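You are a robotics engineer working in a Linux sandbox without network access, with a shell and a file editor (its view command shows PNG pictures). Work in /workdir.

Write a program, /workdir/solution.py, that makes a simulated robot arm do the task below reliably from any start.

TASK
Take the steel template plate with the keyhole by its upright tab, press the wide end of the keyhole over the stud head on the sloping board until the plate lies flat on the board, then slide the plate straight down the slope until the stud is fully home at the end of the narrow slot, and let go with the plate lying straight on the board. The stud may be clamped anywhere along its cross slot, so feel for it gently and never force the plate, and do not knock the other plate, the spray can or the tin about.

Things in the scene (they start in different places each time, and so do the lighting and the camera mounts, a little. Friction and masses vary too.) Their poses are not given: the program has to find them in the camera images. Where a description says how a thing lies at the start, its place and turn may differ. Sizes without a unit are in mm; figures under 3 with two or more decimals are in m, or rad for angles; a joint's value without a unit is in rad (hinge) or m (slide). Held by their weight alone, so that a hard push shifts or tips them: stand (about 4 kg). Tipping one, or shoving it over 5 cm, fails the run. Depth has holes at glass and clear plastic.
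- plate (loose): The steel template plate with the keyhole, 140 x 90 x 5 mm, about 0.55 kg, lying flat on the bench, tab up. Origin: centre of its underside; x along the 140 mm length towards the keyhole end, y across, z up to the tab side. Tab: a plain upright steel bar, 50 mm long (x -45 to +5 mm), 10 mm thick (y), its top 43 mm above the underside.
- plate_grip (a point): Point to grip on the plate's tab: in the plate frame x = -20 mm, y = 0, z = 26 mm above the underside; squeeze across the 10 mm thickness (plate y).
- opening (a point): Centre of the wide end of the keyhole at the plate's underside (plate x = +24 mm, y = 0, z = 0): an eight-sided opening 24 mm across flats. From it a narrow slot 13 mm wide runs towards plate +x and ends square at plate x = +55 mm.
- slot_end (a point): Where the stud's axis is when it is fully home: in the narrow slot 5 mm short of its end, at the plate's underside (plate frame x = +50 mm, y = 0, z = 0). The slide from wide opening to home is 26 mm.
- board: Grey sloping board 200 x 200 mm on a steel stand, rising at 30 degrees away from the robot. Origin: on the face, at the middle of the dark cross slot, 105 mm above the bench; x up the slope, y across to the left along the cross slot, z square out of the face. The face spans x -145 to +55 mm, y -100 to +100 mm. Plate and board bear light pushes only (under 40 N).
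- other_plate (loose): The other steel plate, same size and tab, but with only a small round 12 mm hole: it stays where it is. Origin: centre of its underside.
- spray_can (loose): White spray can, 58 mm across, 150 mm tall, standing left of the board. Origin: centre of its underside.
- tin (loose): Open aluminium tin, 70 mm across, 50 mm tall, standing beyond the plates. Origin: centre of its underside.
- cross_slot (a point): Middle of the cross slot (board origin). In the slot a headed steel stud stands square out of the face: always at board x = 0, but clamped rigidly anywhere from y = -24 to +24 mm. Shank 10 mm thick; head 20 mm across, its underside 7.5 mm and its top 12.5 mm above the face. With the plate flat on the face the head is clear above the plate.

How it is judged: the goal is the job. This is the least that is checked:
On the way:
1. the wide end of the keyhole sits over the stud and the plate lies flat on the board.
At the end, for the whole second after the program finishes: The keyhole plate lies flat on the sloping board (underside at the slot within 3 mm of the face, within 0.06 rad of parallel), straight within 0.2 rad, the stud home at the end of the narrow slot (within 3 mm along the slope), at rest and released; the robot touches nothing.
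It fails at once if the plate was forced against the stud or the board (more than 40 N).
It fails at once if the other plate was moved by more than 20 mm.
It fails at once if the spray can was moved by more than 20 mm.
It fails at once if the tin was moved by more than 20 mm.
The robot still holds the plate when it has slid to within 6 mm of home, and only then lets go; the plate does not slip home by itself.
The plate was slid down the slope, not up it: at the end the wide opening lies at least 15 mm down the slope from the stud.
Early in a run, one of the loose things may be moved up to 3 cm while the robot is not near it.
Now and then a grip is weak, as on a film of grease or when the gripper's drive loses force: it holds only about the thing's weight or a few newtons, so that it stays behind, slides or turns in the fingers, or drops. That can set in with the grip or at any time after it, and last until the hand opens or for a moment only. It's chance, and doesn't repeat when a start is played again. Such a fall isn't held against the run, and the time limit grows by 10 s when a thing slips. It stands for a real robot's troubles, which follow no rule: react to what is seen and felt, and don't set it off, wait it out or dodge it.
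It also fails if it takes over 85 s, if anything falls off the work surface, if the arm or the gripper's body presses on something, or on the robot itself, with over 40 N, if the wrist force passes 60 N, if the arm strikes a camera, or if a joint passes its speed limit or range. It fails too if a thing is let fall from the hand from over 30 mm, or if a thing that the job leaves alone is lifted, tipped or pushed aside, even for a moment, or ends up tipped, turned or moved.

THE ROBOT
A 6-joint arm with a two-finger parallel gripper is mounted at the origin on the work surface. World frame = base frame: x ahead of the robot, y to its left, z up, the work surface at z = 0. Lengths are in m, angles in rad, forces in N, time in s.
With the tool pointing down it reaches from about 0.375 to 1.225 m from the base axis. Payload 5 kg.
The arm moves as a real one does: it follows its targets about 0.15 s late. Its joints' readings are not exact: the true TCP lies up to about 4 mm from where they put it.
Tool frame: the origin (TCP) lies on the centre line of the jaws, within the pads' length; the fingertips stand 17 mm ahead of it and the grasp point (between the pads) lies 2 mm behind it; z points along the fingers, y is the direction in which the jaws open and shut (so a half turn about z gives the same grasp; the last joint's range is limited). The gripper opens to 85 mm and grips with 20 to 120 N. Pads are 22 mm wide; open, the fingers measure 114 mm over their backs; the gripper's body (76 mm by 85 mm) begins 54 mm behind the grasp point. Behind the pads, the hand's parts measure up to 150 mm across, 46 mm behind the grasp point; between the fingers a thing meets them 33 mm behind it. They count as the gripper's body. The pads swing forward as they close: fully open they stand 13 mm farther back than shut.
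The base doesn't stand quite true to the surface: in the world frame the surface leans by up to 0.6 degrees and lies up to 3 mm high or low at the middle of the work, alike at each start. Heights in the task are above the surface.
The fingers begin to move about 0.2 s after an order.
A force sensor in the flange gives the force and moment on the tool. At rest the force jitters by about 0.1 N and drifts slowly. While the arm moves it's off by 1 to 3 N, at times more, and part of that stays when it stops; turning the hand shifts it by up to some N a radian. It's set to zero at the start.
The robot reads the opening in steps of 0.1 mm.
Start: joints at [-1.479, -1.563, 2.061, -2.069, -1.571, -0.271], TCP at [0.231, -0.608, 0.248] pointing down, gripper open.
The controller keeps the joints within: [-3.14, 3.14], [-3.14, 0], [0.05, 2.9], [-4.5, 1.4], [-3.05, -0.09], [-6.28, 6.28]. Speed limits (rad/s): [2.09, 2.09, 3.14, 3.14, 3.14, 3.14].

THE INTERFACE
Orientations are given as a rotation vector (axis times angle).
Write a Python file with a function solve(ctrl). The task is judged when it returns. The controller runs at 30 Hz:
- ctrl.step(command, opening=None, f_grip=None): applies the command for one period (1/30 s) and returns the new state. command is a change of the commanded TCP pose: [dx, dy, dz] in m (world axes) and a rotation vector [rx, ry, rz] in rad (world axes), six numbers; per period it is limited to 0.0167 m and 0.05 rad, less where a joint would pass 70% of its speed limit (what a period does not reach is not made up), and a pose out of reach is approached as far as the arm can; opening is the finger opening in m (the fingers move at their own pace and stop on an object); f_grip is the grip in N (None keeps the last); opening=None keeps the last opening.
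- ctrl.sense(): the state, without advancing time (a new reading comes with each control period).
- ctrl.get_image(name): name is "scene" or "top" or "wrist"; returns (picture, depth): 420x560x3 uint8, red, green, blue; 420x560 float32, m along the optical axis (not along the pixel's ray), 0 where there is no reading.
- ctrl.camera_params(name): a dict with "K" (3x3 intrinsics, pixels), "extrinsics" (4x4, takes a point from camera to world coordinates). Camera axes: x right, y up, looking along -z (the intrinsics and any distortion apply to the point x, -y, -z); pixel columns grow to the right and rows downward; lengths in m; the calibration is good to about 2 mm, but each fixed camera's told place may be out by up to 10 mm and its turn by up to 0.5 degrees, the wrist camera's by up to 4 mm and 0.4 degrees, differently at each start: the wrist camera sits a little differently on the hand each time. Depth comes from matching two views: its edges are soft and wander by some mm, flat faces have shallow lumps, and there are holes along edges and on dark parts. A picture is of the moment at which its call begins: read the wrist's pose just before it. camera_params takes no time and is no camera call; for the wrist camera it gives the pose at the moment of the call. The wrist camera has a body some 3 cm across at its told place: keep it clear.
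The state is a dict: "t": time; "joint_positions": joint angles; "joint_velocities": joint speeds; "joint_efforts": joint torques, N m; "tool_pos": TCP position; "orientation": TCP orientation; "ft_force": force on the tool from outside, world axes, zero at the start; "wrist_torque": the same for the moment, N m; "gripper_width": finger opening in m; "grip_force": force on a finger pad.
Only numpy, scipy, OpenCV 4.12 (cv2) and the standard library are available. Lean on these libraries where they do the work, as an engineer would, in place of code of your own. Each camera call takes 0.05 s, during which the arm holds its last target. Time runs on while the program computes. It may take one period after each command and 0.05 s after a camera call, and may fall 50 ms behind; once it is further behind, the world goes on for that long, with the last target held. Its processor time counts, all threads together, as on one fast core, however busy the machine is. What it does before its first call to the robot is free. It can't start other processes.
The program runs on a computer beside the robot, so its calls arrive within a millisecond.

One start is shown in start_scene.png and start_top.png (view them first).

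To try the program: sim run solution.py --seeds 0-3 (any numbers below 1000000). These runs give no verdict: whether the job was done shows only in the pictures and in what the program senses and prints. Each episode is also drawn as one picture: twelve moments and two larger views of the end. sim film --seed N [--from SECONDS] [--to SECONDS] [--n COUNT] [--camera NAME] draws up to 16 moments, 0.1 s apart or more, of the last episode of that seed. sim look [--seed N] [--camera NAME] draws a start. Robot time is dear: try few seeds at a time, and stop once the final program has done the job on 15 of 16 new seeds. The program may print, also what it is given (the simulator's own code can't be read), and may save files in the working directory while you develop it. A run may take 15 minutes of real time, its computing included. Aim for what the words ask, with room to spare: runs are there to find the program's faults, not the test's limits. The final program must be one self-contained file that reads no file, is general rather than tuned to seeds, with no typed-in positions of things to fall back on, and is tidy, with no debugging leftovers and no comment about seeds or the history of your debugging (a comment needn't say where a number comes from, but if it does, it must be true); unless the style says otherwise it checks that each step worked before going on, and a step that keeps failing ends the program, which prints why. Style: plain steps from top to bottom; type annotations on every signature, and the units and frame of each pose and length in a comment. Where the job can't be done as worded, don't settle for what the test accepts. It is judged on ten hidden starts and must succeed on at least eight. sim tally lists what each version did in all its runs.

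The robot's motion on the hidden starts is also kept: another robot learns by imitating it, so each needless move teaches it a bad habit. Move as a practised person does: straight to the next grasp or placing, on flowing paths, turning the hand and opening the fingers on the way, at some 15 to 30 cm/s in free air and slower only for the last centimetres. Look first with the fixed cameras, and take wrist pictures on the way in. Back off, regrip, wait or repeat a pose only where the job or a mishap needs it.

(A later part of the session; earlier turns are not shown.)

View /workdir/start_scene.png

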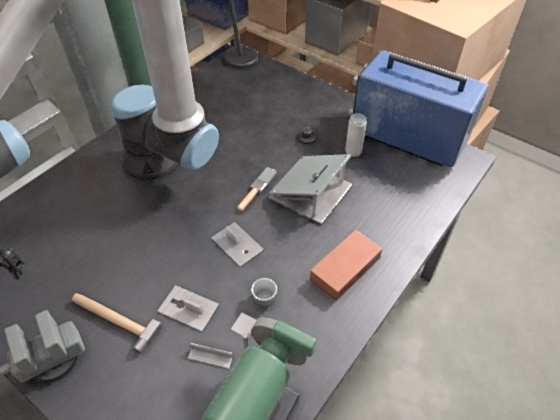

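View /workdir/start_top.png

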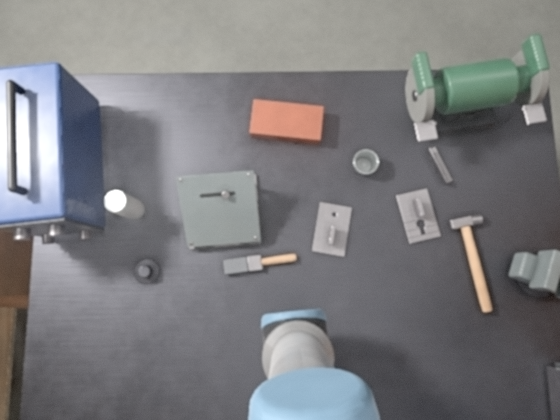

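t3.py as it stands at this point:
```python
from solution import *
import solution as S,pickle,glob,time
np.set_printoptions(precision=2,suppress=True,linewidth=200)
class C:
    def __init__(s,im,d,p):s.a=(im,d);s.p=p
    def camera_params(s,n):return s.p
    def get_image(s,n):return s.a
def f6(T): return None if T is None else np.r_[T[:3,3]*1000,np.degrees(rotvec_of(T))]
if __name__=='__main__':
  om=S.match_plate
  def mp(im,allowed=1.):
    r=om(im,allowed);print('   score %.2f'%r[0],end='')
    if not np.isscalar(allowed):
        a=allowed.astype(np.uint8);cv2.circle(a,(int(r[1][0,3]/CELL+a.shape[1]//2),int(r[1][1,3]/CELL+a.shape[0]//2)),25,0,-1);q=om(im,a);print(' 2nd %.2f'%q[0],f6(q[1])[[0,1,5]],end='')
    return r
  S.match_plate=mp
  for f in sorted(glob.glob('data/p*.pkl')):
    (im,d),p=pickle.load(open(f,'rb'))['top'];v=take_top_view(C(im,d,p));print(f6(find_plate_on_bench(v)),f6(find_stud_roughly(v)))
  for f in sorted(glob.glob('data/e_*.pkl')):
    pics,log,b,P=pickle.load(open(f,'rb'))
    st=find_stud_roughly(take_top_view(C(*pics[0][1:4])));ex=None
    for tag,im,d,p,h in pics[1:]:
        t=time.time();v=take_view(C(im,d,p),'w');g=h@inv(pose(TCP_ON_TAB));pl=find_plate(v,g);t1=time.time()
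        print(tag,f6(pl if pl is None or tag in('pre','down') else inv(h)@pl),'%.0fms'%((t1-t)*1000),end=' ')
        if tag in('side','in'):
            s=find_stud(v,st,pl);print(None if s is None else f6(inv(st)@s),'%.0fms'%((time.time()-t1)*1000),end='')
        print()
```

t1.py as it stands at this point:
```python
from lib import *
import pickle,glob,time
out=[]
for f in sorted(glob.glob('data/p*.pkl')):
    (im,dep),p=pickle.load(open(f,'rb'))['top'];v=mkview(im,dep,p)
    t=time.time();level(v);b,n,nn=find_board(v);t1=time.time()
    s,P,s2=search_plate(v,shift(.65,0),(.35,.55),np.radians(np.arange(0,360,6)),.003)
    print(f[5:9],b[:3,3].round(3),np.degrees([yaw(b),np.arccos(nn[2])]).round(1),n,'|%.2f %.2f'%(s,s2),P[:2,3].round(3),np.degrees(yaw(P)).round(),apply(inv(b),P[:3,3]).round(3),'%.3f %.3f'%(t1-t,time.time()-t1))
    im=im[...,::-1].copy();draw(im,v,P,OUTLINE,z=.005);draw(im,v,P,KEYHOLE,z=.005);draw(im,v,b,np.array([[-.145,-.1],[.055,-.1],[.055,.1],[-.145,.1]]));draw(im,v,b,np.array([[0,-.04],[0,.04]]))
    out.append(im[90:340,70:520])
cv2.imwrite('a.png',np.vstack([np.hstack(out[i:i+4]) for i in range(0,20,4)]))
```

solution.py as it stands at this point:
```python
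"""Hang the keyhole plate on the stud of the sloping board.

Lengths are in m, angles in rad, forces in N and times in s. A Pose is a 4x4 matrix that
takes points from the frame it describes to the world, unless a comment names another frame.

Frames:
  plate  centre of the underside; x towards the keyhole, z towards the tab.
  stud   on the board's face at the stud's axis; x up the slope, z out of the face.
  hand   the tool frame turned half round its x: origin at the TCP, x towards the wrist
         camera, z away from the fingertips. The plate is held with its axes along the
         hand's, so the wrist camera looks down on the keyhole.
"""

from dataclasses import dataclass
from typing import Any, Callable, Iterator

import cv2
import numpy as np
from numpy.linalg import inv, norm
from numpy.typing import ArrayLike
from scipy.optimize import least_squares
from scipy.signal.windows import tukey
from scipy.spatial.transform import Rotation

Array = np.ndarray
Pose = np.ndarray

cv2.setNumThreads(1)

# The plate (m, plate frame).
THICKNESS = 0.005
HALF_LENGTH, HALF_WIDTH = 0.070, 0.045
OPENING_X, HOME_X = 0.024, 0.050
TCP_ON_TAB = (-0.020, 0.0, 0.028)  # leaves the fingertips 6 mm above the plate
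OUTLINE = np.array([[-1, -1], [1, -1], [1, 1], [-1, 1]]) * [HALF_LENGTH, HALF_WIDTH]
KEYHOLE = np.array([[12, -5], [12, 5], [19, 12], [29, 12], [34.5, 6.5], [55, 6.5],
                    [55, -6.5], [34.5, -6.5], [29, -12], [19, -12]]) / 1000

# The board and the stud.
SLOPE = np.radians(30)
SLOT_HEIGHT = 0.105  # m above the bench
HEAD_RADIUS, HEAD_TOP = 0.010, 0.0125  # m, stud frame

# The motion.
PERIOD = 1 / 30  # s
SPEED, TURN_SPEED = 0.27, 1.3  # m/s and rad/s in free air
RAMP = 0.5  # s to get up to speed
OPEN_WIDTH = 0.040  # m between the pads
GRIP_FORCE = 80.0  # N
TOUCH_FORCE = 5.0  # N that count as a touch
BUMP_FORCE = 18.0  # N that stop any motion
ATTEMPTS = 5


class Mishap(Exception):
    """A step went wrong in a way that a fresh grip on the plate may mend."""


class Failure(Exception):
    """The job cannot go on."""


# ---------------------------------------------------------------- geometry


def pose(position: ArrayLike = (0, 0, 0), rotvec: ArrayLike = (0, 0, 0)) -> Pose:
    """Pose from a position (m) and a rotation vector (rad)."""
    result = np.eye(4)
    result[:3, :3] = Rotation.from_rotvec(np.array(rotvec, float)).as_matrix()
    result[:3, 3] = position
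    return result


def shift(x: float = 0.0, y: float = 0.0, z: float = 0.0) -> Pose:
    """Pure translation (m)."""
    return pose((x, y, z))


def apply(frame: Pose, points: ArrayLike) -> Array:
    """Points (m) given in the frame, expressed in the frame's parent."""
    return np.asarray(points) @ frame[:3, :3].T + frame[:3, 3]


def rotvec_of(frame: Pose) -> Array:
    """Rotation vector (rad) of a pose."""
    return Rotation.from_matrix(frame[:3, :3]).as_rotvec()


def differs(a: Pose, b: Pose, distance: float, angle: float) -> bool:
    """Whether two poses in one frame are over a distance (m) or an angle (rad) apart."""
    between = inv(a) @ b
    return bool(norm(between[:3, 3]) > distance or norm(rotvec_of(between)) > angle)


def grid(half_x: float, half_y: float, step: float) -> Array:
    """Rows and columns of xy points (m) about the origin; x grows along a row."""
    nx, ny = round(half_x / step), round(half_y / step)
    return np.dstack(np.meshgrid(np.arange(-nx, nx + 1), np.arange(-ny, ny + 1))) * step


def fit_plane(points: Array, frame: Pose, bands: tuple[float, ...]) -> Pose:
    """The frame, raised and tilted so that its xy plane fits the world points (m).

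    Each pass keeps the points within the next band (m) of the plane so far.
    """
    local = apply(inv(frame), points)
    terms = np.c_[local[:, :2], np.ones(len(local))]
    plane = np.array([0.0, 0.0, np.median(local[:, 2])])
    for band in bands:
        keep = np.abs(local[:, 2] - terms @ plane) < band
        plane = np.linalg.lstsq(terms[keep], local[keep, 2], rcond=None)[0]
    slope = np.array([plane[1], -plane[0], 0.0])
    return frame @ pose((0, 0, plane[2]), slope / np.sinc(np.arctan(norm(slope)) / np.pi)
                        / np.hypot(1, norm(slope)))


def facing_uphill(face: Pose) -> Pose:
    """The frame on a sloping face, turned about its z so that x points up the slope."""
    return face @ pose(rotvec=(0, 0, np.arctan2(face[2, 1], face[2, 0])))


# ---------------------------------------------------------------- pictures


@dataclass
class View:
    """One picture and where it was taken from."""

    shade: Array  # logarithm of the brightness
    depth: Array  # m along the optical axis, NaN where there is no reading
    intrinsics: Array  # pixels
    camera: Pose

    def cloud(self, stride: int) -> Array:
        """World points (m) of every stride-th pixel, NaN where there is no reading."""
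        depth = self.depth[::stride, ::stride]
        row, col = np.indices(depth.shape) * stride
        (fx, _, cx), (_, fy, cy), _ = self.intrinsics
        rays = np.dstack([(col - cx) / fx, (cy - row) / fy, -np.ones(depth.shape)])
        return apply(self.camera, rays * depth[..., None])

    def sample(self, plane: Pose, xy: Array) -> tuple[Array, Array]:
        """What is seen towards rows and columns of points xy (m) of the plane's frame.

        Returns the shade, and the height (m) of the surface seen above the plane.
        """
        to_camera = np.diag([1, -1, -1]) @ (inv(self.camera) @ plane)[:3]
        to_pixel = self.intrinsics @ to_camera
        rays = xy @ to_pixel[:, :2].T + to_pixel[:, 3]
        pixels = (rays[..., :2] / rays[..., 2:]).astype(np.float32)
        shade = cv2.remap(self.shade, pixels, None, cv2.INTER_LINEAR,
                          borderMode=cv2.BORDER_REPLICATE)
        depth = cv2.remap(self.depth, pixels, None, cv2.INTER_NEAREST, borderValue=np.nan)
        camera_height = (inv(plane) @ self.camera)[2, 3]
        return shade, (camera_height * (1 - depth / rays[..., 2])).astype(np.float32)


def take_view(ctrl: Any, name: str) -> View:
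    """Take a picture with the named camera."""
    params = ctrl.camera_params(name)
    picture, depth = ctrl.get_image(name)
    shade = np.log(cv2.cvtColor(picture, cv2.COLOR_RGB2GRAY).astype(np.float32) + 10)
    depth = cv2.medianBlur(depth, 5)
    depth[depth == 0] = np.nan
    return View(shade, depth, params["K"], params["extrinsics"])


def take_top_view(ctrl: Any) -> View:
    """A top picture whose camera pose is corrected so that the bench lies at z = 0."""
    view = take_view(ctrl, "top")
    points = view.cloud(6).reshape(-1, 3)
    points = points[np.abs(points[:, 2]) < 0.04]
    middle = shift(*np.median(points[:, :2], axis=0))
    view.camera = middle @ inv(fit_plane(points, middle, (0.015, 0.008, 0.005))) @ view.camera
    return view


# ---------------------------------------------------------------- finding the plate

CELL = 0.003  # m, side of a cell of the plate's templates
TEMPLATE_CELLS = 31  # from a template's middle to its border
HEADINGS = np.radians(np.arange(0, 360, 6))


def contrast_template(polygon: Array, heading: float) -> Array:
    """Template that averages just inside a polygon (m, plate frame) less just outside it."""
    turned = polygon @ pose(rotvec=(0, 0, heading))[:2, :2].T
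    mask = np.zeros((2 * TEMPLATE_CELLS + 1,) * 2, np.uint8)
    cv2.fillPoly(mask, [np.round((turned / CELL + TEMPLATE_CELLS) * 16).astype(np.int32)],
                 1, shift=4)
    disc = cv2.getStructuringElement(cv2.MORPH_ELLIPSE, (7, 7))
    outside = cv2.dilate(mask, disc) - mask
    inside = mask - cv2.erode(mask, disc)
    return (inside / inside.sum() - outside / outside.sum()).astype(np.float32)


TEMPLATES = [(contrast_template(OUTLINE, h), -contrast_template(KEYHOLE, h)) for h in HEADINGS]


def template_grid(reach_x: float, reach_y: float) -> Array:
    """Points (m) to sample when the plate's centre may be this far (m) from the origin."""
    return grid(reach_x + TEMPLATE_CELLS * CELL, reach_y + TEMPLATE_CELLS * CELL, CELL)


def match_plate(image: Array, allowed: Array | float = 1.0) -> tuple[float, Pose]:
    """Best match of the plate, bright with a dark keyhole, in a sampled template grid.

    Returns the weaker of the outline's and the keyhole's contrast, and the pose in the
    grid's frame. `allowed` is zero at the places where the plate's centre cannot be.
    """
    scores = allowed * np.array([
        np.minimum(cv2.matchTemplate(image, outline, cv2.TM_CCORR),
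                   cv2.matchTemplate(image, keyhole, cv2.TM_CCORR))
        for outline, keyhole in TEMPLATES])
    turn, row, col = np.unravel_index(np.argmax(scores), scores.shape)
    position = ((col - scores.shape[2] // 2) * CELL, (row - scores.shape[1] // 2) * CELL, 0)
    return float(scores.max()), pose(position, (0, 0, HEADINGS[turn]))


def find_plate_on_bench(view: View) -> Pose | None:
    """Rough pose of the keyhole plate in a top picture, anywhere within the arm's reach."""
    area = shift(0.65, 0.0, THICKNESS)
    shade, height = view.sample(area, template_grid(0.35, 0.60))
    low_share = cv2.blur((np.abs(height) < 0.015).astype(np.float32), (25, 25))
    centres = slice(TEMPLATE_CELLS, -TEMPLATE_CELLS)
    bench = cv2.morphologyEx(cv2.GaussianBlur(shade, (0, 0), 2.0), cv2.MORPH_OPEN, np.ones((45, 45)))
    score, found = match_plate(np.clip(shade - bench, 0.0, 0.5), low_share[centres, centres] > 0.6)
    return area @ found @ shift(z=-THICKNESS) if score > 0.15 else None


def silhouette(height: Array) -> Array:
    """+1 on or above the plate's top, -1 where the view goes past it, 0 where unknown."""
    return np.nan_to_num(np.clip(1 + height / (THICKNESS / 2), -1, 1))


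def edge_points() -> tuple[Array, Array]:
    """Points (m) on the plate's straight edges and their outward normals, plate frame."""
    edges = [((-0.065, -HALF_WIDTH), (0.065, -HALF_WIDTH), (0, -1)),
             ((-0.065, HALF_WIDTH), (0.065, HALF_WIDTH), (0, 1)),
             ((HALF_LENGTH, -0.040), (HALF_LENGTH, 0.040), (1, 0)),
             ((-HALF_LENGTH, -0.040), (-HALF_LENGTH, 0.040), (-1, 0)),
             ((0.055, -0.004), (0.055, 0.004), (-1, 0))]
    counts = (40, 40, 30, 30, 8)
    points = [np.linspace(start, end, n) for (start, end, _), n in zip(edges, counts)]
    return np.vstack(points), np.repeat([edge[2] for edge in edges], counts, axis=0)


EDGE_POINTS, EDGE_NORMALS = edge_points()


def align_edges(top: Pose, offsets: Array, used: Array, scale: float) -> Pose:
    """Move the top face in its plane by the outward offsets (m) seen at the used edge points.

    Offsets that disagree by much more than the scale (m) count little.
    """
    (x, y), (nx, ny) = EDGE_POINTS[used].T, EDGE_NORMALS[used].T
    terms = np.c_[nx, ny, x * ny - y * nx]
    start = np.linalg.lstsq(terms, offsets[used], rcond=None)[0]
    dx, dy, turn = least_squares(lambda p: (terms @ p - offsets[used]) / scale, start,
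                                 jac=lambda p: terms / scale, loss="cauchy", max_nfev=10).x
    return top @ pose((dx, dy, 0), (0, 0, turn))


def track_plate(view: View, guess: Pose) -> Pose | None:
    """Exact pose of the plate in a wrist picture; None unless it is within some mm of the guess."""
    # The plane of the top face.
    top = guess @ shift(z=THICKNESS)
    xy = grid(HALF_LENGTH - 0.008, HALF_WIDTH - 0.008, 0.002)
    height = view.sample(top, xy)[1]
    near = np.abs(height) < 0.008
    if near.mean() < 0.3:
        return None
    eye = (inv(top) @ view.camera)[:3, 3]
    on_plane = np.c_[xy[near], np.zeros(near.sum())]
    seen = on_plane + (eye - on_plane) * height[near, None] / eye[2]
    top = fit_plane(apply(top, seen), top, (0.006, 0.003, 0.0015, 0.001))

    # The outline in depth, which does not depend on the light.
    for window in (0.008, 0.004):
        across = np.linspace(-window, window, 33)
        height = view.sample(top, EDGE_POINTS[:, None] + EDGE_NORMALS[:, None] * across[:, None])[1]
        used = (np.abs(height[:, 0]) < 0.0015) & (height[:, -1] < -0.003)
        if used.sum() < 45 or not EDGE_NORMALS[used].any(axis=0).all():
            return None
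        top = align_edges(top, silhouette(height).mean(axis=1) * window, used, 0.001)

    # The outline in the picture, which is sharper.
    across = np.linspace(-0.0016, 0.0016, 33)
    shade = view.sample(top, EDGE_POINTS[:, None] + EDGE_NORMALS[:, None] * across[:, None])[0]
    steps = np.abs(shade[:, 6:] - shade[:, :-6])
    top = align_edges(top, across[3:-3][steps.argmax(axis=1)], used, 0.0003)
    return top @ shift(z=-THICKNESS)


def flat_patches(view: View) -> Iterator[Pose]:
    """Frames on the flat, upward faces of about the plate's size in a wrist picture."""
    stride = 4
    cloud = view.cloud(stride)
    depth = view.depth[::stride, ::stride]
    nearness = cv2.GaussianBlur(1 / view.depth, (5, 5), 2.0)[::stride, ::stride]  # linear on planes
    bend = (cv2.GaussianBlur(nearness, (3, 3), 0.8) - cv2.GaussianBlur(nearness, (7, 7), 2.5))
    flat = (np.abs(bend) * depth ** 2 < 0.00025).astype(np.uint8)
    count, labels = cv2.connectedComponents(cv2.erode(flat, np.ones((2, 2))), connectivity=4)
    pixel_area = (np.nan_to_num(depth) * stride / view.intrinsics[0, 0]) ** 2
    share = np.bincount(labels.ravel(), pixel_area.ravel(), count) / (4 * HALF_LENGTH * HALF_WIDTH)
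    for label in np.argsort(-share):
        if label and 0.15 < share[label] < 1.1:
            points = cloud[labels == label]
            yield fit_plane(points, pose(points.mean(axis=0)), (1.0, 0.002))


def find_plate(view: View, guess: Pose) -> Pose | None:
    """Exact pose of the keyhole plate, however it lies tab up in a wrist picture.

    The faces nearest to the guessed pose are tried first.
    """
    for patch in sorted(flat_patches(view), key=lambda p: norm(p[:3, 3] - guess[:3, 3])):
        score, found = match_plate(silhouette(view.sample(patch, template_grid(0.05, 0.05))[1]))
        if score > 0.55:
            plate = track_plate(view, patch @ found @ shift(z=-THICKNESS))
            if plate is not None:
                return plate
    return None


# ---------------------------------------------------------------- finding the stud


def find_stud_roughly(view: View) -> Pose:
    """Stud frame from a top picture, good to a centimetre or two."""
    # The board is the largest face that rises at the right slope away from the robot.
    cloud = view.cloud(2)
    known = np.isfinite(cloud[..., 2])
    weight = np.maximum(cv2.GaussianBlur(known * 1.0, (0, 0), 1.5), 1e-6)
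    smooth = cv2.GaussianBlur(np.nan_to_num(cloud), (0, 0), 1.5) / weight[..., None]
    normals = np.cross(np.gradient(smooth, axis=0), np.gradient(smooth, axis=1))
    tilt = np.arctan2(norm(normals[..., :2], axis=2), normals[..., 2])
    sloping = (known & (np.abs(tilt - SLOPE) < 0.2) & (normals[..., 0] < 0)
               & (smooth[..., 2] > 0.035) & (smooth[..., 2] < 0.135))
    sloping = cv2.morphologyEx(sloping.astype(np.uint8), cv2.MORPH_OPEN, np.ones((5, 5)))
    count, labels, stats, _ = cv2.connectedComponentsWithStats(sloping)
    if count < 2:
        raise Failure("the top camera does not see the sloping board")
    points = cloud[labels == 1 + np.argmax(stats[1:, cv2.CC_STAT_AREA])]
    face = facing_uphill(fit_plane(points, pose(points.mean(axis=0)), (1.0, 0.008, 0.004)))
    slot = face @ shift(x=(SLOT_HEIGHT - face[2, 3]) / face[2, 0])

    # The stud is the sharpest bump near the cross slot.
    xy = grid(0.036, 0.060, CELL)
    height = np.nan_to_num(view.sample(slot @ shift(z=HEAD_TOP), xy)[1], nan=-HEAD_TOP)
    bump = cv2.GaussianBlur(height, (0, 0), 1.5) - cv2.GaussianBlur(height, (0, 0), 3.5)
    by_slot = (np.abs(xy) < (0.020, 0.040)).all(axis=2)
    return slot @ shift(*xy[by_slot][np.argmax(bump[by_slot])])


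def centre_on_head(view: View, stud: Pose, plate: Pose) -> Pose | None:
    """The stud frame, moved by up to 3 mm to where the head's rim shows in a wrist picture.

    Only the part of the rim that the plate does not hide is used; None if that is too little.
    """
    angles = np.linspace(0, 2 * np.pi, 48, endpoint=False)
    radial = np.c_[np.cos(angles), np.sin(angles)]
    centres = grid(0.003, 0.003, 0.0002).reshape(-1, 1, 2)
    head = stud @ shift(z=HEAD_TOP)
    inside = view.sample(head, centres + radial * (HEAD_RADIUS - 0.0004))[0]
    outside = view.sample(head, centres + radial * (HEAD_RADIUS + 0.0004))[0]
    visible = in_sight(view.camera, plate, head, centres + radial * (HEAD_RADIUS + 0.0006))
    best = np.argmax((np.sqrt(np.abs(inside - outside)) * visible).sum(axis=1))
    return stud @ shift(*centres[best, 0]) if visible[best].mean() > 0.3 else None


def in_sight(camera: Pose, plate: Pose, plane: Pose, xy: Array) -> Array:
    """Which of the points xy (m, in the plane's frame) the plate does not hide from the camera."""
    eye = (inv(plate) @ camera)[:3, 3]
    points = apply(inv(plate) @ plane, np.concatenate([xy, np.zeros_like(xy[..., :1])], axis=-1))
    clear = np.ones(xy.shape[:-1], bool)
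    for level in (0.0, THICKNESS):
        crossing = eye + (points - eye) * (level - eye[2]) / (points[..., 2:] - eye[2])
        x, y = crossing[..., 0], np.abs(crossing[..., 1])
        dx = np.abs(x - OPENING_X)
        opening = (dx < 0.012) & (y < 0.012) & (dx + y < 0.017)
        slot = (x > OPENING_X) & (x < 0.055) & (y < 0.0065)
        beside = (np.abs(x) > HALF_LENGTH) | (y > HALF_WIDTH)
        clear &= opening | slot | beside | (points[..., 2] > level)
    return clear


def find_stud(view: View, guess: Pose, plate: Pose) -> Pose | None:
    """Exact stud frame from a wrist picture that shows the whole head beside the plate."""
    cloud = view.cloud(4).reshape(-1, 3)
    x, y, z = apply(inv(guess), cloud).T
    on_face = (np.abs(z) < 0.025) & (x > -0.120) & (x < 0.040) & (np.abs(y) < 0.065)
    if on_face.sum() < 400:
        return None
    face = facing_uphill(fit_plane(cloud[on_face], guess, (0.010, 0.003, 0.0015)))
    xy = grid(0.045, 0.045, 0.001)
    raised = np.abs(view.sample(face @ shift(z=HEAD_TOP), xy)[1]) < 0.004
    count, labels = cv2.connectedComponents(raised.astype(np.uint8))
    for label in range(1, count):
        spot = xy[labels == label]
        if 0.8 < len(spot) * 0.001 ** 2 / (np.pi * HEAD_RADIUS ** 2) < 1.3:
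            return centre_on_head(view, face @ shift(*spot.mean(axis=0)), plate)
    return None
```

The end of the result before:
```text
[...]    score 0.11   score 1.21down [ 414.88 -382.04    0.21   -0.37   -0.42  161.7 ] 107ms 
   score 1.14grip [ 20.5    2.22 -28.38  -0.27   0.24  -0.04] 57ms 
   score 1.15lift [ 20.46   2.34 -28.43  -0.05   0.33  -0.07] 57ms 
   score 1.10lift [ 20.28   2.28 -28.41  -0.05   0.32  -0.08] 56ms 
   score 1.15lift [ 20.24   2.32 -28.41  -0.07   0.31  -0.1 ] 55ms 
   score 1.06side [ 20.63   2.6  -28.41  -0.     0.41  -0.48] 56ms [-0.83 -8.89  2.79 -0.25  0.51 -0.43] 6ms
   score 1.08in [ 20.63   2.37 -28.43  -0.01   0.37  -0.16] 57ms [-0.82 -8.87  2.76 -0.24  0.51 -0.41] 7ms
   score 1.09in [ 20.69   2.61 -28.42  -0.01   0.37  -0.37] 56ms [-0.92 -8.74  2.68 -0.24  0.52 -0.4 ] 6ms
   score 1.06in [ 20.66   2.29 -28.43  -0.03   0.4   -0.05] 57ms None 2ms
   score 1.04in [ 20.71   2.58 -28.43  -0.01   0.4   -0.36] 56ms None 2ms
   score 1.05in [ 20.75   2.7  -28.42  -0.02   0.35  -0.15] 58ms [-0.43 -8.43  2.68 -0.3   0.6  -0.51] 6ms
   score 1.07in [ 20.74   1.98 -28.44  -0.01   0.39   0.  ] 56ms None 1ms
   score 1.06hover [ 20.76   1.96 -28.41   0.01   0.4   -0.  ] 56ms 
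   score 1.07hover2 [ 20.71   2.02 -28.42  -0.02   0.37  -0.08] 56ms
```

```bash
cd /workdir; python3 - <<'E'
s=open('solution.py').read()
a=s.index("def contrast_template");b=s.index("def silhouette")
s=s[:a]+'''def template_grid(reach_x: float, reach_y: float) -> Array:
    """Points (m) to sample when the plate's centre may be this far (m) from the origin."""
    return grid(reach_x + TEMPLATE_CELLS * CELL, reach_y + TEMPLATE_CELLS * CELL, CELL)


def plate_templates(heading: float) -> list[Array]:
    """Contrast templates of the outline's two halves and the keyhole, at a heading (rad)."""
    turn = pose(rotvec=(0, 0, heading))[:2, :2]
    left = template_grid(0.0, 0.0) @ turn[:, 1] > 0
    disc = cv2.getStructuringElement(cv2.MORPH_ELLIPSE, (7, 7))
    templates = []
    for polygon, part, sign in ((OUTLINE, left, 1), (OUTLINE, ~left, 1), (KEYHOLE, True, -1)):
        corners = np.round((polygon @ turn.T / CELL + TEMPLATE_CELLS) * 16).astype(np.int32)
        mask = cv2.fillPoly(np.zeros(left.shape, np.uint8), [corners], 1, shift=4)
        inside = (mask - cv2.erode(mask, disc)) * part
        outside = (cv2.dilate(mask, disc) - mask) * part
        templates.append(np.float32(sign * (inside / inside.sum() - outside / outside.sum())))
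    return templates


TEMPLATES = [plate_templates(heading) for heading in HEADINGS]


def match_plate(image: Array, heading: float, spread: float) -> tuple[float, Pose]:
    """Best match of the plate, bright with a dark keyhole, in a sampled template grid.

    Tries headings within the spread (rad) of the given one. Returns the weakest contrast
    among the templates, and the pose in the grid's frame.
    """
    turns = np.flatnonzero(np.cos(HEADINGS - heading) >= np.cos(spread))
    scores = np.array([np.min([cv2.matchTemplate(image, template, cv2.TM_CCORR)
                               for template in TEMPLATES[turn]], axis=0) for turn in turns])
    best, row, col = np.unravel_index(np.argmax(scores), scores.shape)
    position = ((col - scores.shape[2] // 2) * CELL, (row - scores.shape[1] // 2) * CELL, 0)
    return float(scores.max()), pose(position, (0, 0, HEADINGS[turns[best]]))


def find_plate_on_bench(view: View) -> Pose:
    """Rough pose of the keyhole plate in a top picture, anywhere ahead of the robot."""
    area = shift(0.60, 0.0, THICKNESS)
    shade, height = view.sample(area, template_grid(0.33, 0.55))
    tall = cv2.dilate((height > 0.060).astype(np.uint8), np.ones((3, 3))) > 0
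    shade[tall] = np.median(shade)
    score, found = match_plate(shade, 0.0, np.pi)
    if score < 0.15:
        raise Failure("the top camera does not see the keyhole plate lying tab up")
    return area @ found @ shift(z=-THICKNESS)


'''+s[b:]
a=s.index("def find_plate(view");b=s.index("# ---------------------------------------------------------------- finding the stud")
s=s[:a]+'''def find_plate(view: View, guess: Pose, spread: float = np.pi) -> Pose | None:
    """Exact pose of the keyhole plate, wherever it shows tab up in a wrist picture.

    Faces near the guess are tried first, at headings within the spread (rad) of the guess's.
    """
    for patch in sorted(flat_patches(view), key=lambda p: norm(p[:3, 3] - guess[:3, 3])):
        image = silhouette(view.sample(patch, template_grid(0.05, 0.05))[1])
        guess_x = (inv(patch) @ guess)[:3, 0]
        score, found = match_plate(image, np.arctan2(guess_x[1], guess_x[0]), spread)
        if score > 0.5:
            plate = track_plate(view, patch @ found @ shift(z=-THICKNESS))
            if plate is not None:
                return plate
    return None


'''+s[b:]
s=s.replace('''    slope = np.array([plane[1], -plane[0], 0.0])
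    return frame @ pose((0, 0, plane[2]), slope / np.sinc(np.arctan(norm(slope)) / np.pi)
                        / np.hypot(1, norm(slope)))
''','''    tilt = Rotation.align_vectors([-plane[0], -plane[1], 1.0], [0.0, 0.0, 1.0])[0]
    return frame @ pose((0, 0, plane[2]), tilt.as_rotvec())
''')
s=s.replace("from dataclasses","from collections import deque\nfrom dataclasses").replace("Any, Callable, Iterator","Any, Iterator")
s+='''

def stud_should_show(params: dict[str, Array], stud: Pose, plate: Pose) -> bool:
    """Whether a wrist picture taken now should show the stud's head with room around it."""
    camera, head = params["extrinsics"], stud @ shift(z=HEAD_TOP)
    around = grid(0.015, 0.015, 0.015)
    x, y, z = apply(inv(camera) @ head, np.c_[around.reshape(-1, 2), np.zeros(9)]).T
    col, row, _ = params["K"] @ [x, -y, -z] / -z
    framed = (col > 0) & (col < 560) & (row > 0) & (row < 330)  # the fingers fill the rest
    return bool(framed.all() and (-z < 0.30).all() and in_sight(camera, plate, head, around).all())


# ---------------------------------------------------------------- the arm

TOOL_TO_HAND = pose(rotvec=(np.pi, 0, 0))
GRASP = pose(TCP_ON_TAB)  # the hand, in the plate frame


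def coordinates(hand: Pose, near: float) -> Array:
    """World position (m), two tilts and the spin (rad) of a hand pose.

    The spin is taken within half a turn of `near` (rad).
    """
    angles = Rotation.from_matrix(hand[:3, :3]).as_euler("XYZ")
    angles[2] = near + (angles[2] - near + np.pi) % (2 * np.pi) - np.pi
    return np.r_[hand[:3, 3], angles]


def pose_at(place: Array) -> Pose:
    """The hand pose that has these coordinates."""
    return pose(place[:3], Rotation.from_euler("XYZ", place[3:]).as_rotvec())


class Arm:
    """Moves the hand by smooth strokes, which add up where they overlap in time."""

    def __init__(self, ctrl: Any) -> None:
        self.ctrl = ctrl
        self.state = ctrl.sense()
        self.command = coordinates(self.hand(), 0.0)  # where the hand has been told to be
        self.plan = np.zeros((0, 6))  # change of the coordinates in each coming period
        self.opening = OPEN_WIDTH  # m
        self.held: Pose | None = None  # the plate, in the hand frame
        self.forces = deque([self.state["ft_force"]], maxlen=8)  # N, world

    def hand(self) -> Pose:
        """Where the hand is now."""
        return pose(self.state["tool_pos"], self.state["orientation"]) @ TOOL_TO_HAND

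    def goal(self) -> Array:
        """Coordinates at which the planned strokes end."""
        return self.command + self.plan.sum(axis=0)

    def time_left(self) -> float:
        """Time (s) until the planned strokes end."""
        return len(self.plan) * PERIOD

    def stroke(self, hand: Pose, duration: float = 0.0, delay: float = 0.0,
               spin_near: float | None = None) -> None:
        """Plan a stroke that moves the plan's end to this hand pose.

        It starts after the delay (s) and lasts at least the duration (s).
        """
        goal = self.goal()
        change = coordinates(hand, goal[5] if spin_near is None else spin_near) - goal
        cruise = max(norm(change[:3]) / SPEED, norm(change[3:]) / TURN_SPEED)
        duration = max(duration, cruise + min(cruise, RAMP), 0.2)
        first, count = round(max(delay, 0.0) / PERIOD), round(duration / PERIOD)
        speeds = tukey(count + 2, min(1.0, 2 * RAMP / duration))[1:-1]
        self.plan = np.pad(self.plan, ((0, max(0, first + count - len(self.plan))), (0, 0)))
        self.plan[first:first + count] += np.outer(speeds / speeds.sum(), change)

    def nudge(self, seen: Pose, wanted: Pose, duration: float) -> None:
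        """Plan a stroke (s) that moves the held plate as from the seen pose to the wanted."""
        self.stroke(wanted @ inv(seen) @ pose_at(self.goal()), duration)

    def tick(self, extra: ArrayLike = (0, 0, 0)) -> None:
        """Carry out one period of the plan, plus an extra displacement (m, world)."""
        target = self.command + self.plan[:1].sum(axis=0) + np.r_[extra, 0, 0, 0]
        turn = rotvec_of(pose_at(target) @ inv(pose_at(self.command)))
        self.state = self.ctrl.step(np.r_[target[:3] - self.command[:3], turn],
                                    self.opening, GRIP_FORCE)
        self.command, self.plan = target, self.plan[1:]
        self.forces.append(self.state["ft_force"])

    def advance(self, extra: ArrayLike = (0, 0, 0)) -> None:
        """Tick, and make sure that nothing was hit and the plate was not lost."""
        before = self.hand()[:3, 3]
        self.tick(extra)
        if norm(self.forces[-1]) > BUMP_FORCE:
            self.plan = self.plan[:0]
            self.back_off(self.hand()[:3, 3] - before)
            raise Mishap("the hand met something")
        if self.held is not None and not self.grips_tab():
            raise Mishap("the plate left the fingers")

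    def run(self, until: float = 0.0) -> None:
        """Follow the plan until only so much time (s) of it is left."""
        while self.time_left() > until:
            self.advance()

    def back_off(self, step: Array) -> None:
        """Take back what the arm, making this step (m, world) a period, has yet to catch up."""
        for _ in range(2):
            self.tick(-step * LAG / PERIOD / 2)

    def feel(self, direction: Array, distance: float, speed: float, limit: float) -> bool:
        """Move up to a distance (m) along a world direction at a speed (m/s).

        Stops and returns True once the force against the motion has grown by the limit (N).
        """
        before = np.mean(self.forces, axis=0)
        step = direction * speed * PERIOD
        for _ in range(round(distance / speed / PERIOD)):
            self.advance(step)
            if (before - (self.forces[-1] + self.forces[-2]) / 2) @ direction > limit:
                self.back_off(step)
                return True
        return False

    def stop(self) -> None:
        """Drop the plan and come to rest."""
        self.plan = self.plan[:0]
        for _ in range(round(2 * LAG / PERIOD)):
            self.tick()
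        self.command = coordinates(self.hand(), self.command[5])

    def grips_tab(self) -> bool:
        """Whether the fingers stand as far apart as the tab is thick."""
        return 0.006 < self.state["gripper_width"] < 0.013

    def close(self) -> None:
        """Close the fingers on the tab."""
        self.opening = 0.0
        widths = deque(maxlen=3)  # m
        for _ in range(round(1.5 / PERIOD)):
            self.advance()
            widths.append(self.state["gripper_width"])
            if widths[0] < 0.013 and np.ptp(widths) < 0.0003:
                break
        if not self.grips_tab():
            raise Mishap("the fingers missed the tab")

    def open(self) -> None:
        """Open the fingers until they are clear of the tab."""
        self.opening, self.held = OPEN_WIDTH, None
        for _ in range(round(1.5 / PERIOD)):
            if self.state["gripper_width"] > 0.020:
                return
            self.tick()
        raise Failure("the fingers do not open")

    def look(self) -> View:
        """A wrist picture; hand() then gives the hand's pose in it."""
        self.state = self.ctrl.sense()
        return take_view(self.ctrl, "wrist")


# ---------------------------------------------------------------- the steps


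def see_held_plate(arm: Arm, distance: float, angle: float) -> tuple[View, Pose]:
    """A wrist picture and the held plate's pose in it.

    The plate may have moved in the fingers by up to a distance (m) and an angle (rad).
    """
    view = arm.look()
    expected = arm.hand() @ arm.held
    plate = track_plate(view, expected)
    if plate is None or differs(plate, expected, 0.003, 0.05):
        plate = find_plate(view, expected, 0.5)
    if plate is None or differs(plate @ GRASP, arm.hand(), distance, angle):
        raise Mishap("the plate slipped in the fingers")
    arm.held = inv(arm.hand()) @ plate
    return view, plate


def travel(arm: Arm, hand: Pose, spin_near: float | None = None) -> None:
    """Plan the way to a hand pose in free air, rising clear of the things on the bench first."""
    start = arm.hand()
    rise = min(CLEAR_HEIGHT, hand[2, 3]) - start[2, 3]  # m
    if rise > 0.02 or start[2, 3] < CLEAR_HEIGHT - 0.02:
        arm.stroke(start @ shift(z=max(rise, 0.05)), 0.8)
    arm.stroke(hand, 0.8, arm.time_left() - RAMP, spin_near)


def grip_plate(arm: Arm, plate: Pose) -> Pose:
    """Grip the tab of the plate that lies at about this pose; returns its exact pose."""
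    away = inv(plate @ GRASP) @ arm.hand()  # the hand, seen from where it is to grip
    if norm(away[:2, 3]) > 0.03 or norm(rotvec_of(away)) > 0.3:
        # Spinning towards the board's heading keeps the last joint within its range.
        travel(arm, plate @ GRASP @ shift(z=0.16), spin_near=arm.command[5] / 2)
        arm.stroke(plate @ GRASP @ shift(z=0.09), 1.0, arm.time_left() - RAMP)
        arm.run(until=0.55)
        found = find_plate(arm.look(), plate, 0.45)
        if found is None:
            raise Mishap("the keyhole plate is not where it was expected")
        plate = found

    # Line up, come down, and look once more on the way.
    height = (inv(plate @ GRASP) @ pose_at(arm.goal()))[2, 3]  # m
    arm.stroke(plate @ GRASP @ shift(z=height), 0.45)
    arm.stroke(plate @ GRASP, 0.6 + 4 * abs(height))
    arm.run(until=0.5)
    found = track_plate(arm.look(), plate)
    if found is None:
        raise Mishap("the plate moved as the hand came down")
    arm.stroke(found @ GRASP, 0.3)
    arm.run()
    arm.close()
    arm.held = inv(arm.hand()) @ found
    return found


def over_stud(arm: Arm, stud: Pose, height: float, aside: float = 0.0) -> Pose:
    """Hand pose that holds the opening at a height (m) over the face, aside (m) of the stud."""
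    return stud @ shift(-OPENING_X, aside, height) @ inv(arm.held)


def carry_to_stud(arm: Arm, stud: Pose) -> Pose:
    """Carry the plate to just over the stud; returns the exact stud frame.

    The way comes in from the side, where the wrist camera sees the stud past the plate.
    """
    side = np.copysign(0.105, (inv(stud) @ arm.hand())[1, 3])  # m, stud frame
    travel(arm, over_stud(arm, stud, 0.090, side), spin_near=0.0)
    arm.stroke(over_stud(arm, stud, 0.045), 1.1, arm.time_left() - RAMP)

    found = None
    last_look = arm.state["t"] - 0.45  # s; the first look falls just after lift-off
    while arm.time_left() > 0.1:
        arm.advance()
        due = found is None and stud_should_show(arm.ctrl.camera_params("wrist"), stud,
                                                 arm.hand() @ arm.held)
        if arm.state["t"] - last_look > (0.2 if due else 0.9):
            last_look = arm.state["t"]
            view, plate = see_held_plate(arm, 0.009, 0.10)
            found = find_stud(view, stud, plate) if due else found
            if due and found is not None:
                arm.stroke(over_stud(arm, found, HOVER), arm.time_left())

    for aside in (side, 0.75 * side, 1.25 * side):
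        if found is not None:
            return found
        arm.stroke(over_stud(arm, stud, 0.090, aside), 0.8)
        arm.run()
        view, plate = see_held_plate(arm, 0.009, 0.10)
        found = find_stud(view, stud, plate)
        if found is not None:
            arm.stroke(over_stud(arm, found, HOVER), 1.1)
            arm.run(until=0.1)
            return found
    raise Mishap("the wrist camera does not see the stud")


def lies_on_stud(plate: Pose, stud: Pose) -> bool:
    """Whether the plate lies flat on the board with the stud through its keyhole."""
    x, y, z = (inv(plate) @ stud)[:3, 3]  # m, plate frame
    flat = abs(z) < 0.002 and plate[:3, 2] @ stud[:3, 2] > np.cos(0.04)
    return bool(flat and 0.012 < x < 0.056 and abs(y) < 0.012)


def press_over_stud(arm: Arm, stud: Pose) -> tuple[Pose, Pose]:
    """Lower the opening over the head until the plate lies flat; returns plate and stud."""
    down = -stud[:3, 2]
    for _ in range(3):
        # Centre the opening on the head, as seen through it.
        arm.feel(down, 0.005, 0.015, 2 * TOUCH_FORCE)
        view, plate = see_held_plate(arm, 0.012, 0.25)
        centred = centre_on_head(view, stud, plate)
        stud = stud if centred is None else centred
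        height = (inv(stud) @ plate @ shift(x=OPENING_X))[2, 3]  # m
        arm.nudge(plate, stud @ shift(-OPENING_X, 0, height), 0.25)

        if not arm.feel(down, height - 0.003, 0.014, TOUCH_FORCE):
            arm.feel(down, 0.005, 0.006, TOUCH_FORCE)
        view, plate = see_held_plate(arm, 0.012, 0.25)
        if lies_on_stud(plate, stud):
            centred = centre_on_head(view, stud, plate)
            return plate, stud if centred is None else centred
        print("The plate did not go down flat; centring it again.")
        arm.stroke(over_stud(arm, stud, HOVER), 0.6)
        arm.run()
    raise Mishap("the opening does not go over the stud")


def is_home(plate: Pose, stud: Pose) -> bool:
    """Whether the plate lies flat and straight with the stud at the end of the narrow slot."""
    along = (inv(plate) @ stud)[0, 3]  # m, plate frame
    straight = plate[:3, 0] @ stud[:3, 0] > np.cos(0.1)
    return bool(lies_on_stud(plate, stud) and straight and along > HOME_X - 0.0015)


def slide_home(arm: Arm, plate: Pose, stud: Pose) -> Pose:
    """Slide the plate down the slope until the slot's end meets the stud; returns its pose."""
    downhill = -stud[:3, 0]
    for _ in range(2):
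        along, _, gap = (inv(plate) @ stud)[:3, 3]  # m, plate frame
        lined_up = stud @ shift(-along, 0, -gap)
        arm.nudge(plate, lined_up, 0.25 + 2 * norm(rotvec_of(inv(plate) @ lined_up)))
        arm.run(until=0.3)
        if not arm.feel(downhill, HOME_X - along - 0.003, 0.022, 2 * TOUCH_FORCE):
            arm.feel(downhill, 0.006, 0.006, TOUCH_FORCE)
        _, plate = see_held_plate(arm, 0.020, 0.25)
        if is_home(plate, stud):
            return plate
        print("The stud is not home yet; sliding on.")
    raise Mishap("the plate does not slide home")


def let_go(arm: Arm, plate: Pose, stud: Pose) -> None:
    """Open the fingers, draw back from the plate, and see that it stays home."""
    arm.open()
    arm.stroke(arm.hand() @ shift(z=0.08), 0.9)
    arm.run()
    seen = track_plate(arm.look(), plate)
    if seen is None or not is_home(seen, stud):
        raise Mishap("the plate did not stay home")


def set_down(arm: Arm, plate: Pose, rest: Pose) -> None:
    """Put the plate, which sits badly in the fingers, back where it lay (rest)."""
    arm.held = inv(arm.hand()) @ plate
    if norm((inv(rest) @ plate)[:2, 3]) > 0.025:
        travel(arm, shift(z=0.13) @ rest @ inv(arm.held), spin_near=arm.command[5] / 2)
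        arm.stroke(rest @ shift(z=0.05) @ inv(arm.held), 0.9, arm.time_left() - RAMP)
        arm.run()
        see_held_plate(arm, 0.05, 1.0)
    arm.stroke(rest @ shift(z=0.004) @ inv(arm.held), 1.0)
    arm.run()
    arm.feel(-rest[:3, 2], 0.008, 0.010, TOUCH_FORCE)


def recover(arm: Arm, rest: Pose, stud: Pose, park: Pose) -> Pose:
    """Free the hand after a mishap and find the plate again; returns the plate's pose."""
    arm.stop()
    plate = find_plate(arm.look(), arm.hand() @ inv(GRASP))
    in_hand = (plate is not None and arm.grips_tab()
               and norm((inv(plate @ GRASP) @ arm.hand())[:3, 3]) < 0.04)
    if in_hand and not lies_on_stud(plate, stud) and differs(plate, rest, 0.004, 0.1):
        try:
            set_down(arm, plate, rest)
        except Mishap as mishap:
            print(f"While setting the plate down, {mishap}.")
            arm.stop()
    if arm.opening < OPEN_WIDTH:
        arm.open()
        plate = find_plate(arm.look(), arm.hand() @ inv(GRASP))
    if plate is None:
        x, y, _, _, _, spin = arm.command
        travel(arm, pose((x, y, 0.26), (0, 0, spin)))
        arm.run()
        plate = find_plate(arm.look(), shift(x, y))
    if plate is None:
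        travel(arm, park, spin_near=0.0)
        arm.run()
        plate = find_plate_on_bench(take_top_view(arm.ctrl))
    return plate


def hang_plate(ctrl: Any) -> None:
    """Do the whole job, gripping the plate afresh after a mishap."""
    view = take_top_view(ctrl)
    stud = find_stud_roughly(view)
    plate = rest = find_plate_on_bench(view)  # rest: a free place on the bench
    arm = Arm(ctrl)
    park = arm.hand()  # out of the top camera's way

    for _ in range(ATTEMPTS):
        try:
            plate = grip_plate(arm, plate)
            if plate[2, 3] < 0.010 and plate[2, 2] > np.cos(0.04):
                rest = plate
            if not lies_on_stud(plate, stud):
                stud = carry_to_stud(arm, stud)
                plate, stud = press_over_stud(arm, stud)
            plate = slide_home(arm, plate, stud)
            let_go(arm, plate, stud)
            return
        except Mishap as mishap:
            print(f"At {arm.state['t']:.1f} s {mishap}.")
            plate = recover(arm, rest, stud, park)
    raise Failure(f"{ATTEMPTS} attempts went wrong")


def solve(ctrl: Any) -> None:
    """Entry point: hang the plate, or say why that could not be done."""
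    try:
        hang_plate(ctrl)
        print("The plate lies home on the stud.")
    except (Failure, Mishap) as reason:
        print(f"Stopped: {reason}.")
'''
s=s.replace('''RAMP = 0.5  # s to get up to speed
''','''RAMP = 0.5  # s to get up to speed
LAG = 0.15  # s by which the arm trails its targets
CLEAR_HEIGHT = 0.18  # m, world: with the TCP this high the held plate clears the board
HOVER = 0.025  # m, stud frame: height of the plate before it is pressed on
''')
open('solution.py','w').write(s)
E
cat > t5.py <<'E'
from t3 import *
om=S.match_plate
def mp(im,h,sp):
    r=om(im,h,sp);a=im.copy();cv2.circle(a,(int(r[1][0,3]/CELL+a.shape[1]//2),int(r[1][1,3]/CELL+a.shape[0]//2)),30,float(np.median(a)),-1);q=om(a,h,sp);print('%.2f 2nd %.2f'%(r[0],q[0]),f6(q[1])[[0,1,5]],end='');return r
S.match_plate=mp
for f in sorted(glob.glob('data/p*.pkl')):
    (im,d),p=pickle.load(open(f,'rb'))['top'];v=take_top_view(C(im,d,p));print(f6(find_plate_on_bench(v)))
E
python3 t5.py
cat > harness.py <<'E'

# ---- development harness: logging and optional injected faults
import pickle as _pk, time as _tm
np.set_printoptions(precision=1,suppress=True,linewidth=200)
def _f6(T): return None if T is None else np.r_[T[:3,3]*1000,np.degrees(rotvec_of(T))]
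_G={'phase':'','t0':0}
class _Wrap:
    def __init__(s,c): s.c=c;s.log=[];s.pics=[];s.f0=None
    def sense(s): return s.c.sense()
    def camera_params(s,n): return s.c.camera_params(n)
    def get_image(s,n):
        st=s.c.sense();p=s.c.camera_params(n);r=s.c.get_image(n);s.pics.append((_G['phase'],*r,p,st));return r
    def step(s,cmd,op=None,f=None):
        t=s.c.sense()['t']
        if FAULT and s.f0 is None and _G['phase']==FAULT[0] and t-_G['t0']>=FAULT[1]: s.f0=t;print('  inject',t)
        if s.f0 is not None and t-s.f0<FAULT[2] and op==0: op=FAULT[3];f=20
        st=s.c.step(cmd,op,f);s.log.append((_G['phase'],np.array(cmd),st));return st
def _trace(n):
    fn=globals()[n]
    def w(*a,**k):
        _G['phase']=n;_G['t0']=a[0].state['t'];r=fn(*a,**k);t=a[0].state['t'];x=''
        if n=='press_over_stud': x=('seated',_f6(inv(r[0])@r[1]),'vs side',_f6(inv(a[1])@r[1])[:2])
        if n=='slide_home': x=_f6(inv(r)@a[2])
        if n=='recover': x=_f6(r)
        print(' ',n,'%.1f'%t,x);return r
    globals()[n]=w
for _n in 'grip_plate carry_to_stud press_over_stud slide_home let_go recover set_down'.split(): _trace(_n)
_ih=is_home
def is_home(p,s):
    if _G['phase']=='let_go': print('  final',_f6(inv(p)@s))
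    return _ih(p,s)
_solve=solve
def solve(c):
    w=_Wrap(c)
    try:_solve(w)
    finally:
        n='%d'%(w.pics[0][3]['extrinsics'][0,3]*1e6);_pk.dump((w.log,w.pics),open('/workdir/data/r_%s.pkl'%n,'wb'));print('  log',n)
E
cat > dev.sh <<'E'
#!/bin/bash
# dev.sh seeds [fault]
(cat solution.py; echo "FAULT=${2:-None}"; cat harness.py) > dev.py; sim run dev.py --seeds $1
E
chmod +x dev.sh; ./dev.sh 0-2
```

```text
0.35 2nd 0.13 [ -81. -285. -174.][579. -78.   0.   0.   0. -30.]
0.40 2nd 0.15 [-93. -63. 150.][ 558. -285.    0.    0.    0.  138.]
0.33 2nd 0.13 [-150. -387.  -72.][423. -93.   0.   0.   0. -66.]
0.40 2nd 0.16 [-102. -411.   90.][ 597. -261.    0.    0.    0.   -6.]
0.38 2nd 0.13 [-237.  159.  -96.][459. -54.   0.   0.   0. -48.]
0.46 2nd 0.16 [-246. -540.  -60.][ 396. -189.    0.    0.    0.   96.]
0.41 2nd 0.13 [  48. -333.  -48.][ 498. -174.    0.    0.    0.  102.]
0.38 2nd 0.12 [-144. -390.  -66.][ 384. -333.    0.    0.    0.  132.]
0.40 2nd 0.14 [-222. -120.  168.][ 501. -279.    0.    0.    0.   18.]
0.37 2nd 0.13 [-222.  147. -174.][ 447. -291.    0.    0.    0.   36.]
0.39 2nd 0.14 [   6. -129.    0.][ 558. -378.    0.   -0.   -0. -132.]
0.35 2nd 0.14 [ -96. -501.  120.][ 495.  -63.   -0.   -0.   -0. -150.]
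0.34 2nd 0.13 [-195.  201.   12.][ 408. -366.    0.    0.    0.  162.]
0.42 2nd 0.22 [-228.   57. -168.][ 519. -255.    0.   -0.   -0. -144.]
0.42 2nd 0.16 [-189.  162.  -96.][588. -36.   0.   0.   0. 180.]
0.34 2nd 0.15 [-192.  126.  180.][ 534. -309.    0.    0.    0.   18.]
0.40 2nd 0.14 [ -81. -486.  102.][ 459. -294.    0.    0.    0.  -60.]
0.34 2nd 0.15 [-243. -543.  102.][ 450. -180.    0.    0.    0.   12.]
0.43 2nd 0.14 [-186. -363.  -66.][465. -60.  -0.   0.   0. 156.]
0.42 2nd 0.14 [-267. -546.  -48.][ 471. -105.    0.    0.    0.  -30.]
seed 0: ran (14.81 s, 0.24 s of it while the program computed)
  peaks (forces smoothed over 0.04 s; joint_speed as a share of its limit): {'wrist_N': 11.52, 'joint_speed': 0.32}
  printed:
    At 3.5 s the plate moved as the hand came down.
      recover 3.9 [581.7 -62.3   3.2   0.7  -0.2 -32.7]
      grip_plate 5.4 
      carry_to_stud 8.0 
      press_over_stud 10.2 ('seated', array([24.3, -0.2,  1. , -0. ,  0. , -0. ]), 'vs side', array([ 1. , -0.2]))
      slide_home 12.2 [50.9 -0.   0.5  0.   0.1 -0. ]
      final [50.7 -0.7  1.   0.   0.1  0.1]
      let_go 13.5 
    The plate lies home on the stud.
      log 352847
seed 1: ran (15.5 s, 0.2 s of it while the program computed)
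  peaks (forces smoothed over 0.04 s; joint_speed as a share of its limit): {'wrist_N': 11.34, 'joint_speed': 0.5}
  printed:
      grip_plate 4.0 
      carry_to_stud 8.7 
      press_over_stud 10.8 ('seated', array([24.3,  0. ,  0.6, -0.1, -0.1, -0. ]), 'vs side', array([0.6, 0.4]))
      slide_home 12.9 [51.   0.2 -0.2  0.   0.3  0.1]
      final [50.5  0.3  0.6 -0.1 -0.  -0.1]
      let_go 14.2 
    The plate lies home on the stud.
      log 330320
seed 2: ran (14.47 s, 0.2 s of it while the program computed)
  peaks (forces smoothed over 0.04 s; joint_speed as a share of its limit): {'wrist_N': 15.52, 'joint_speed': 0.42}
  printed:
      grip_plate 4.0 
      carry_to_stud 7.7 
      press_over_stud 9.8 ('seated', array([24.2,  0.1,  0. , -0. , -0.1,  0.1]), 'vs side', array([0. , 0.2]))
      slide_home 11.9 [51.1 -0.  -0.6 -0.   0.2 -0.1]
      final [50.6  0.2  0.1 -0.  -0.1 -0. ]
      let_go 13.1 
    The plate lies home on the stud.
      log 345215
seed 0 drawn, picture: /workdir/pics/film_26_0.png
seed 1 drawn, picture: /workdir/pics/film_26_1.png
seed 2 drawn, picture: /workdir/pics/film_26_2.png
3 run
```

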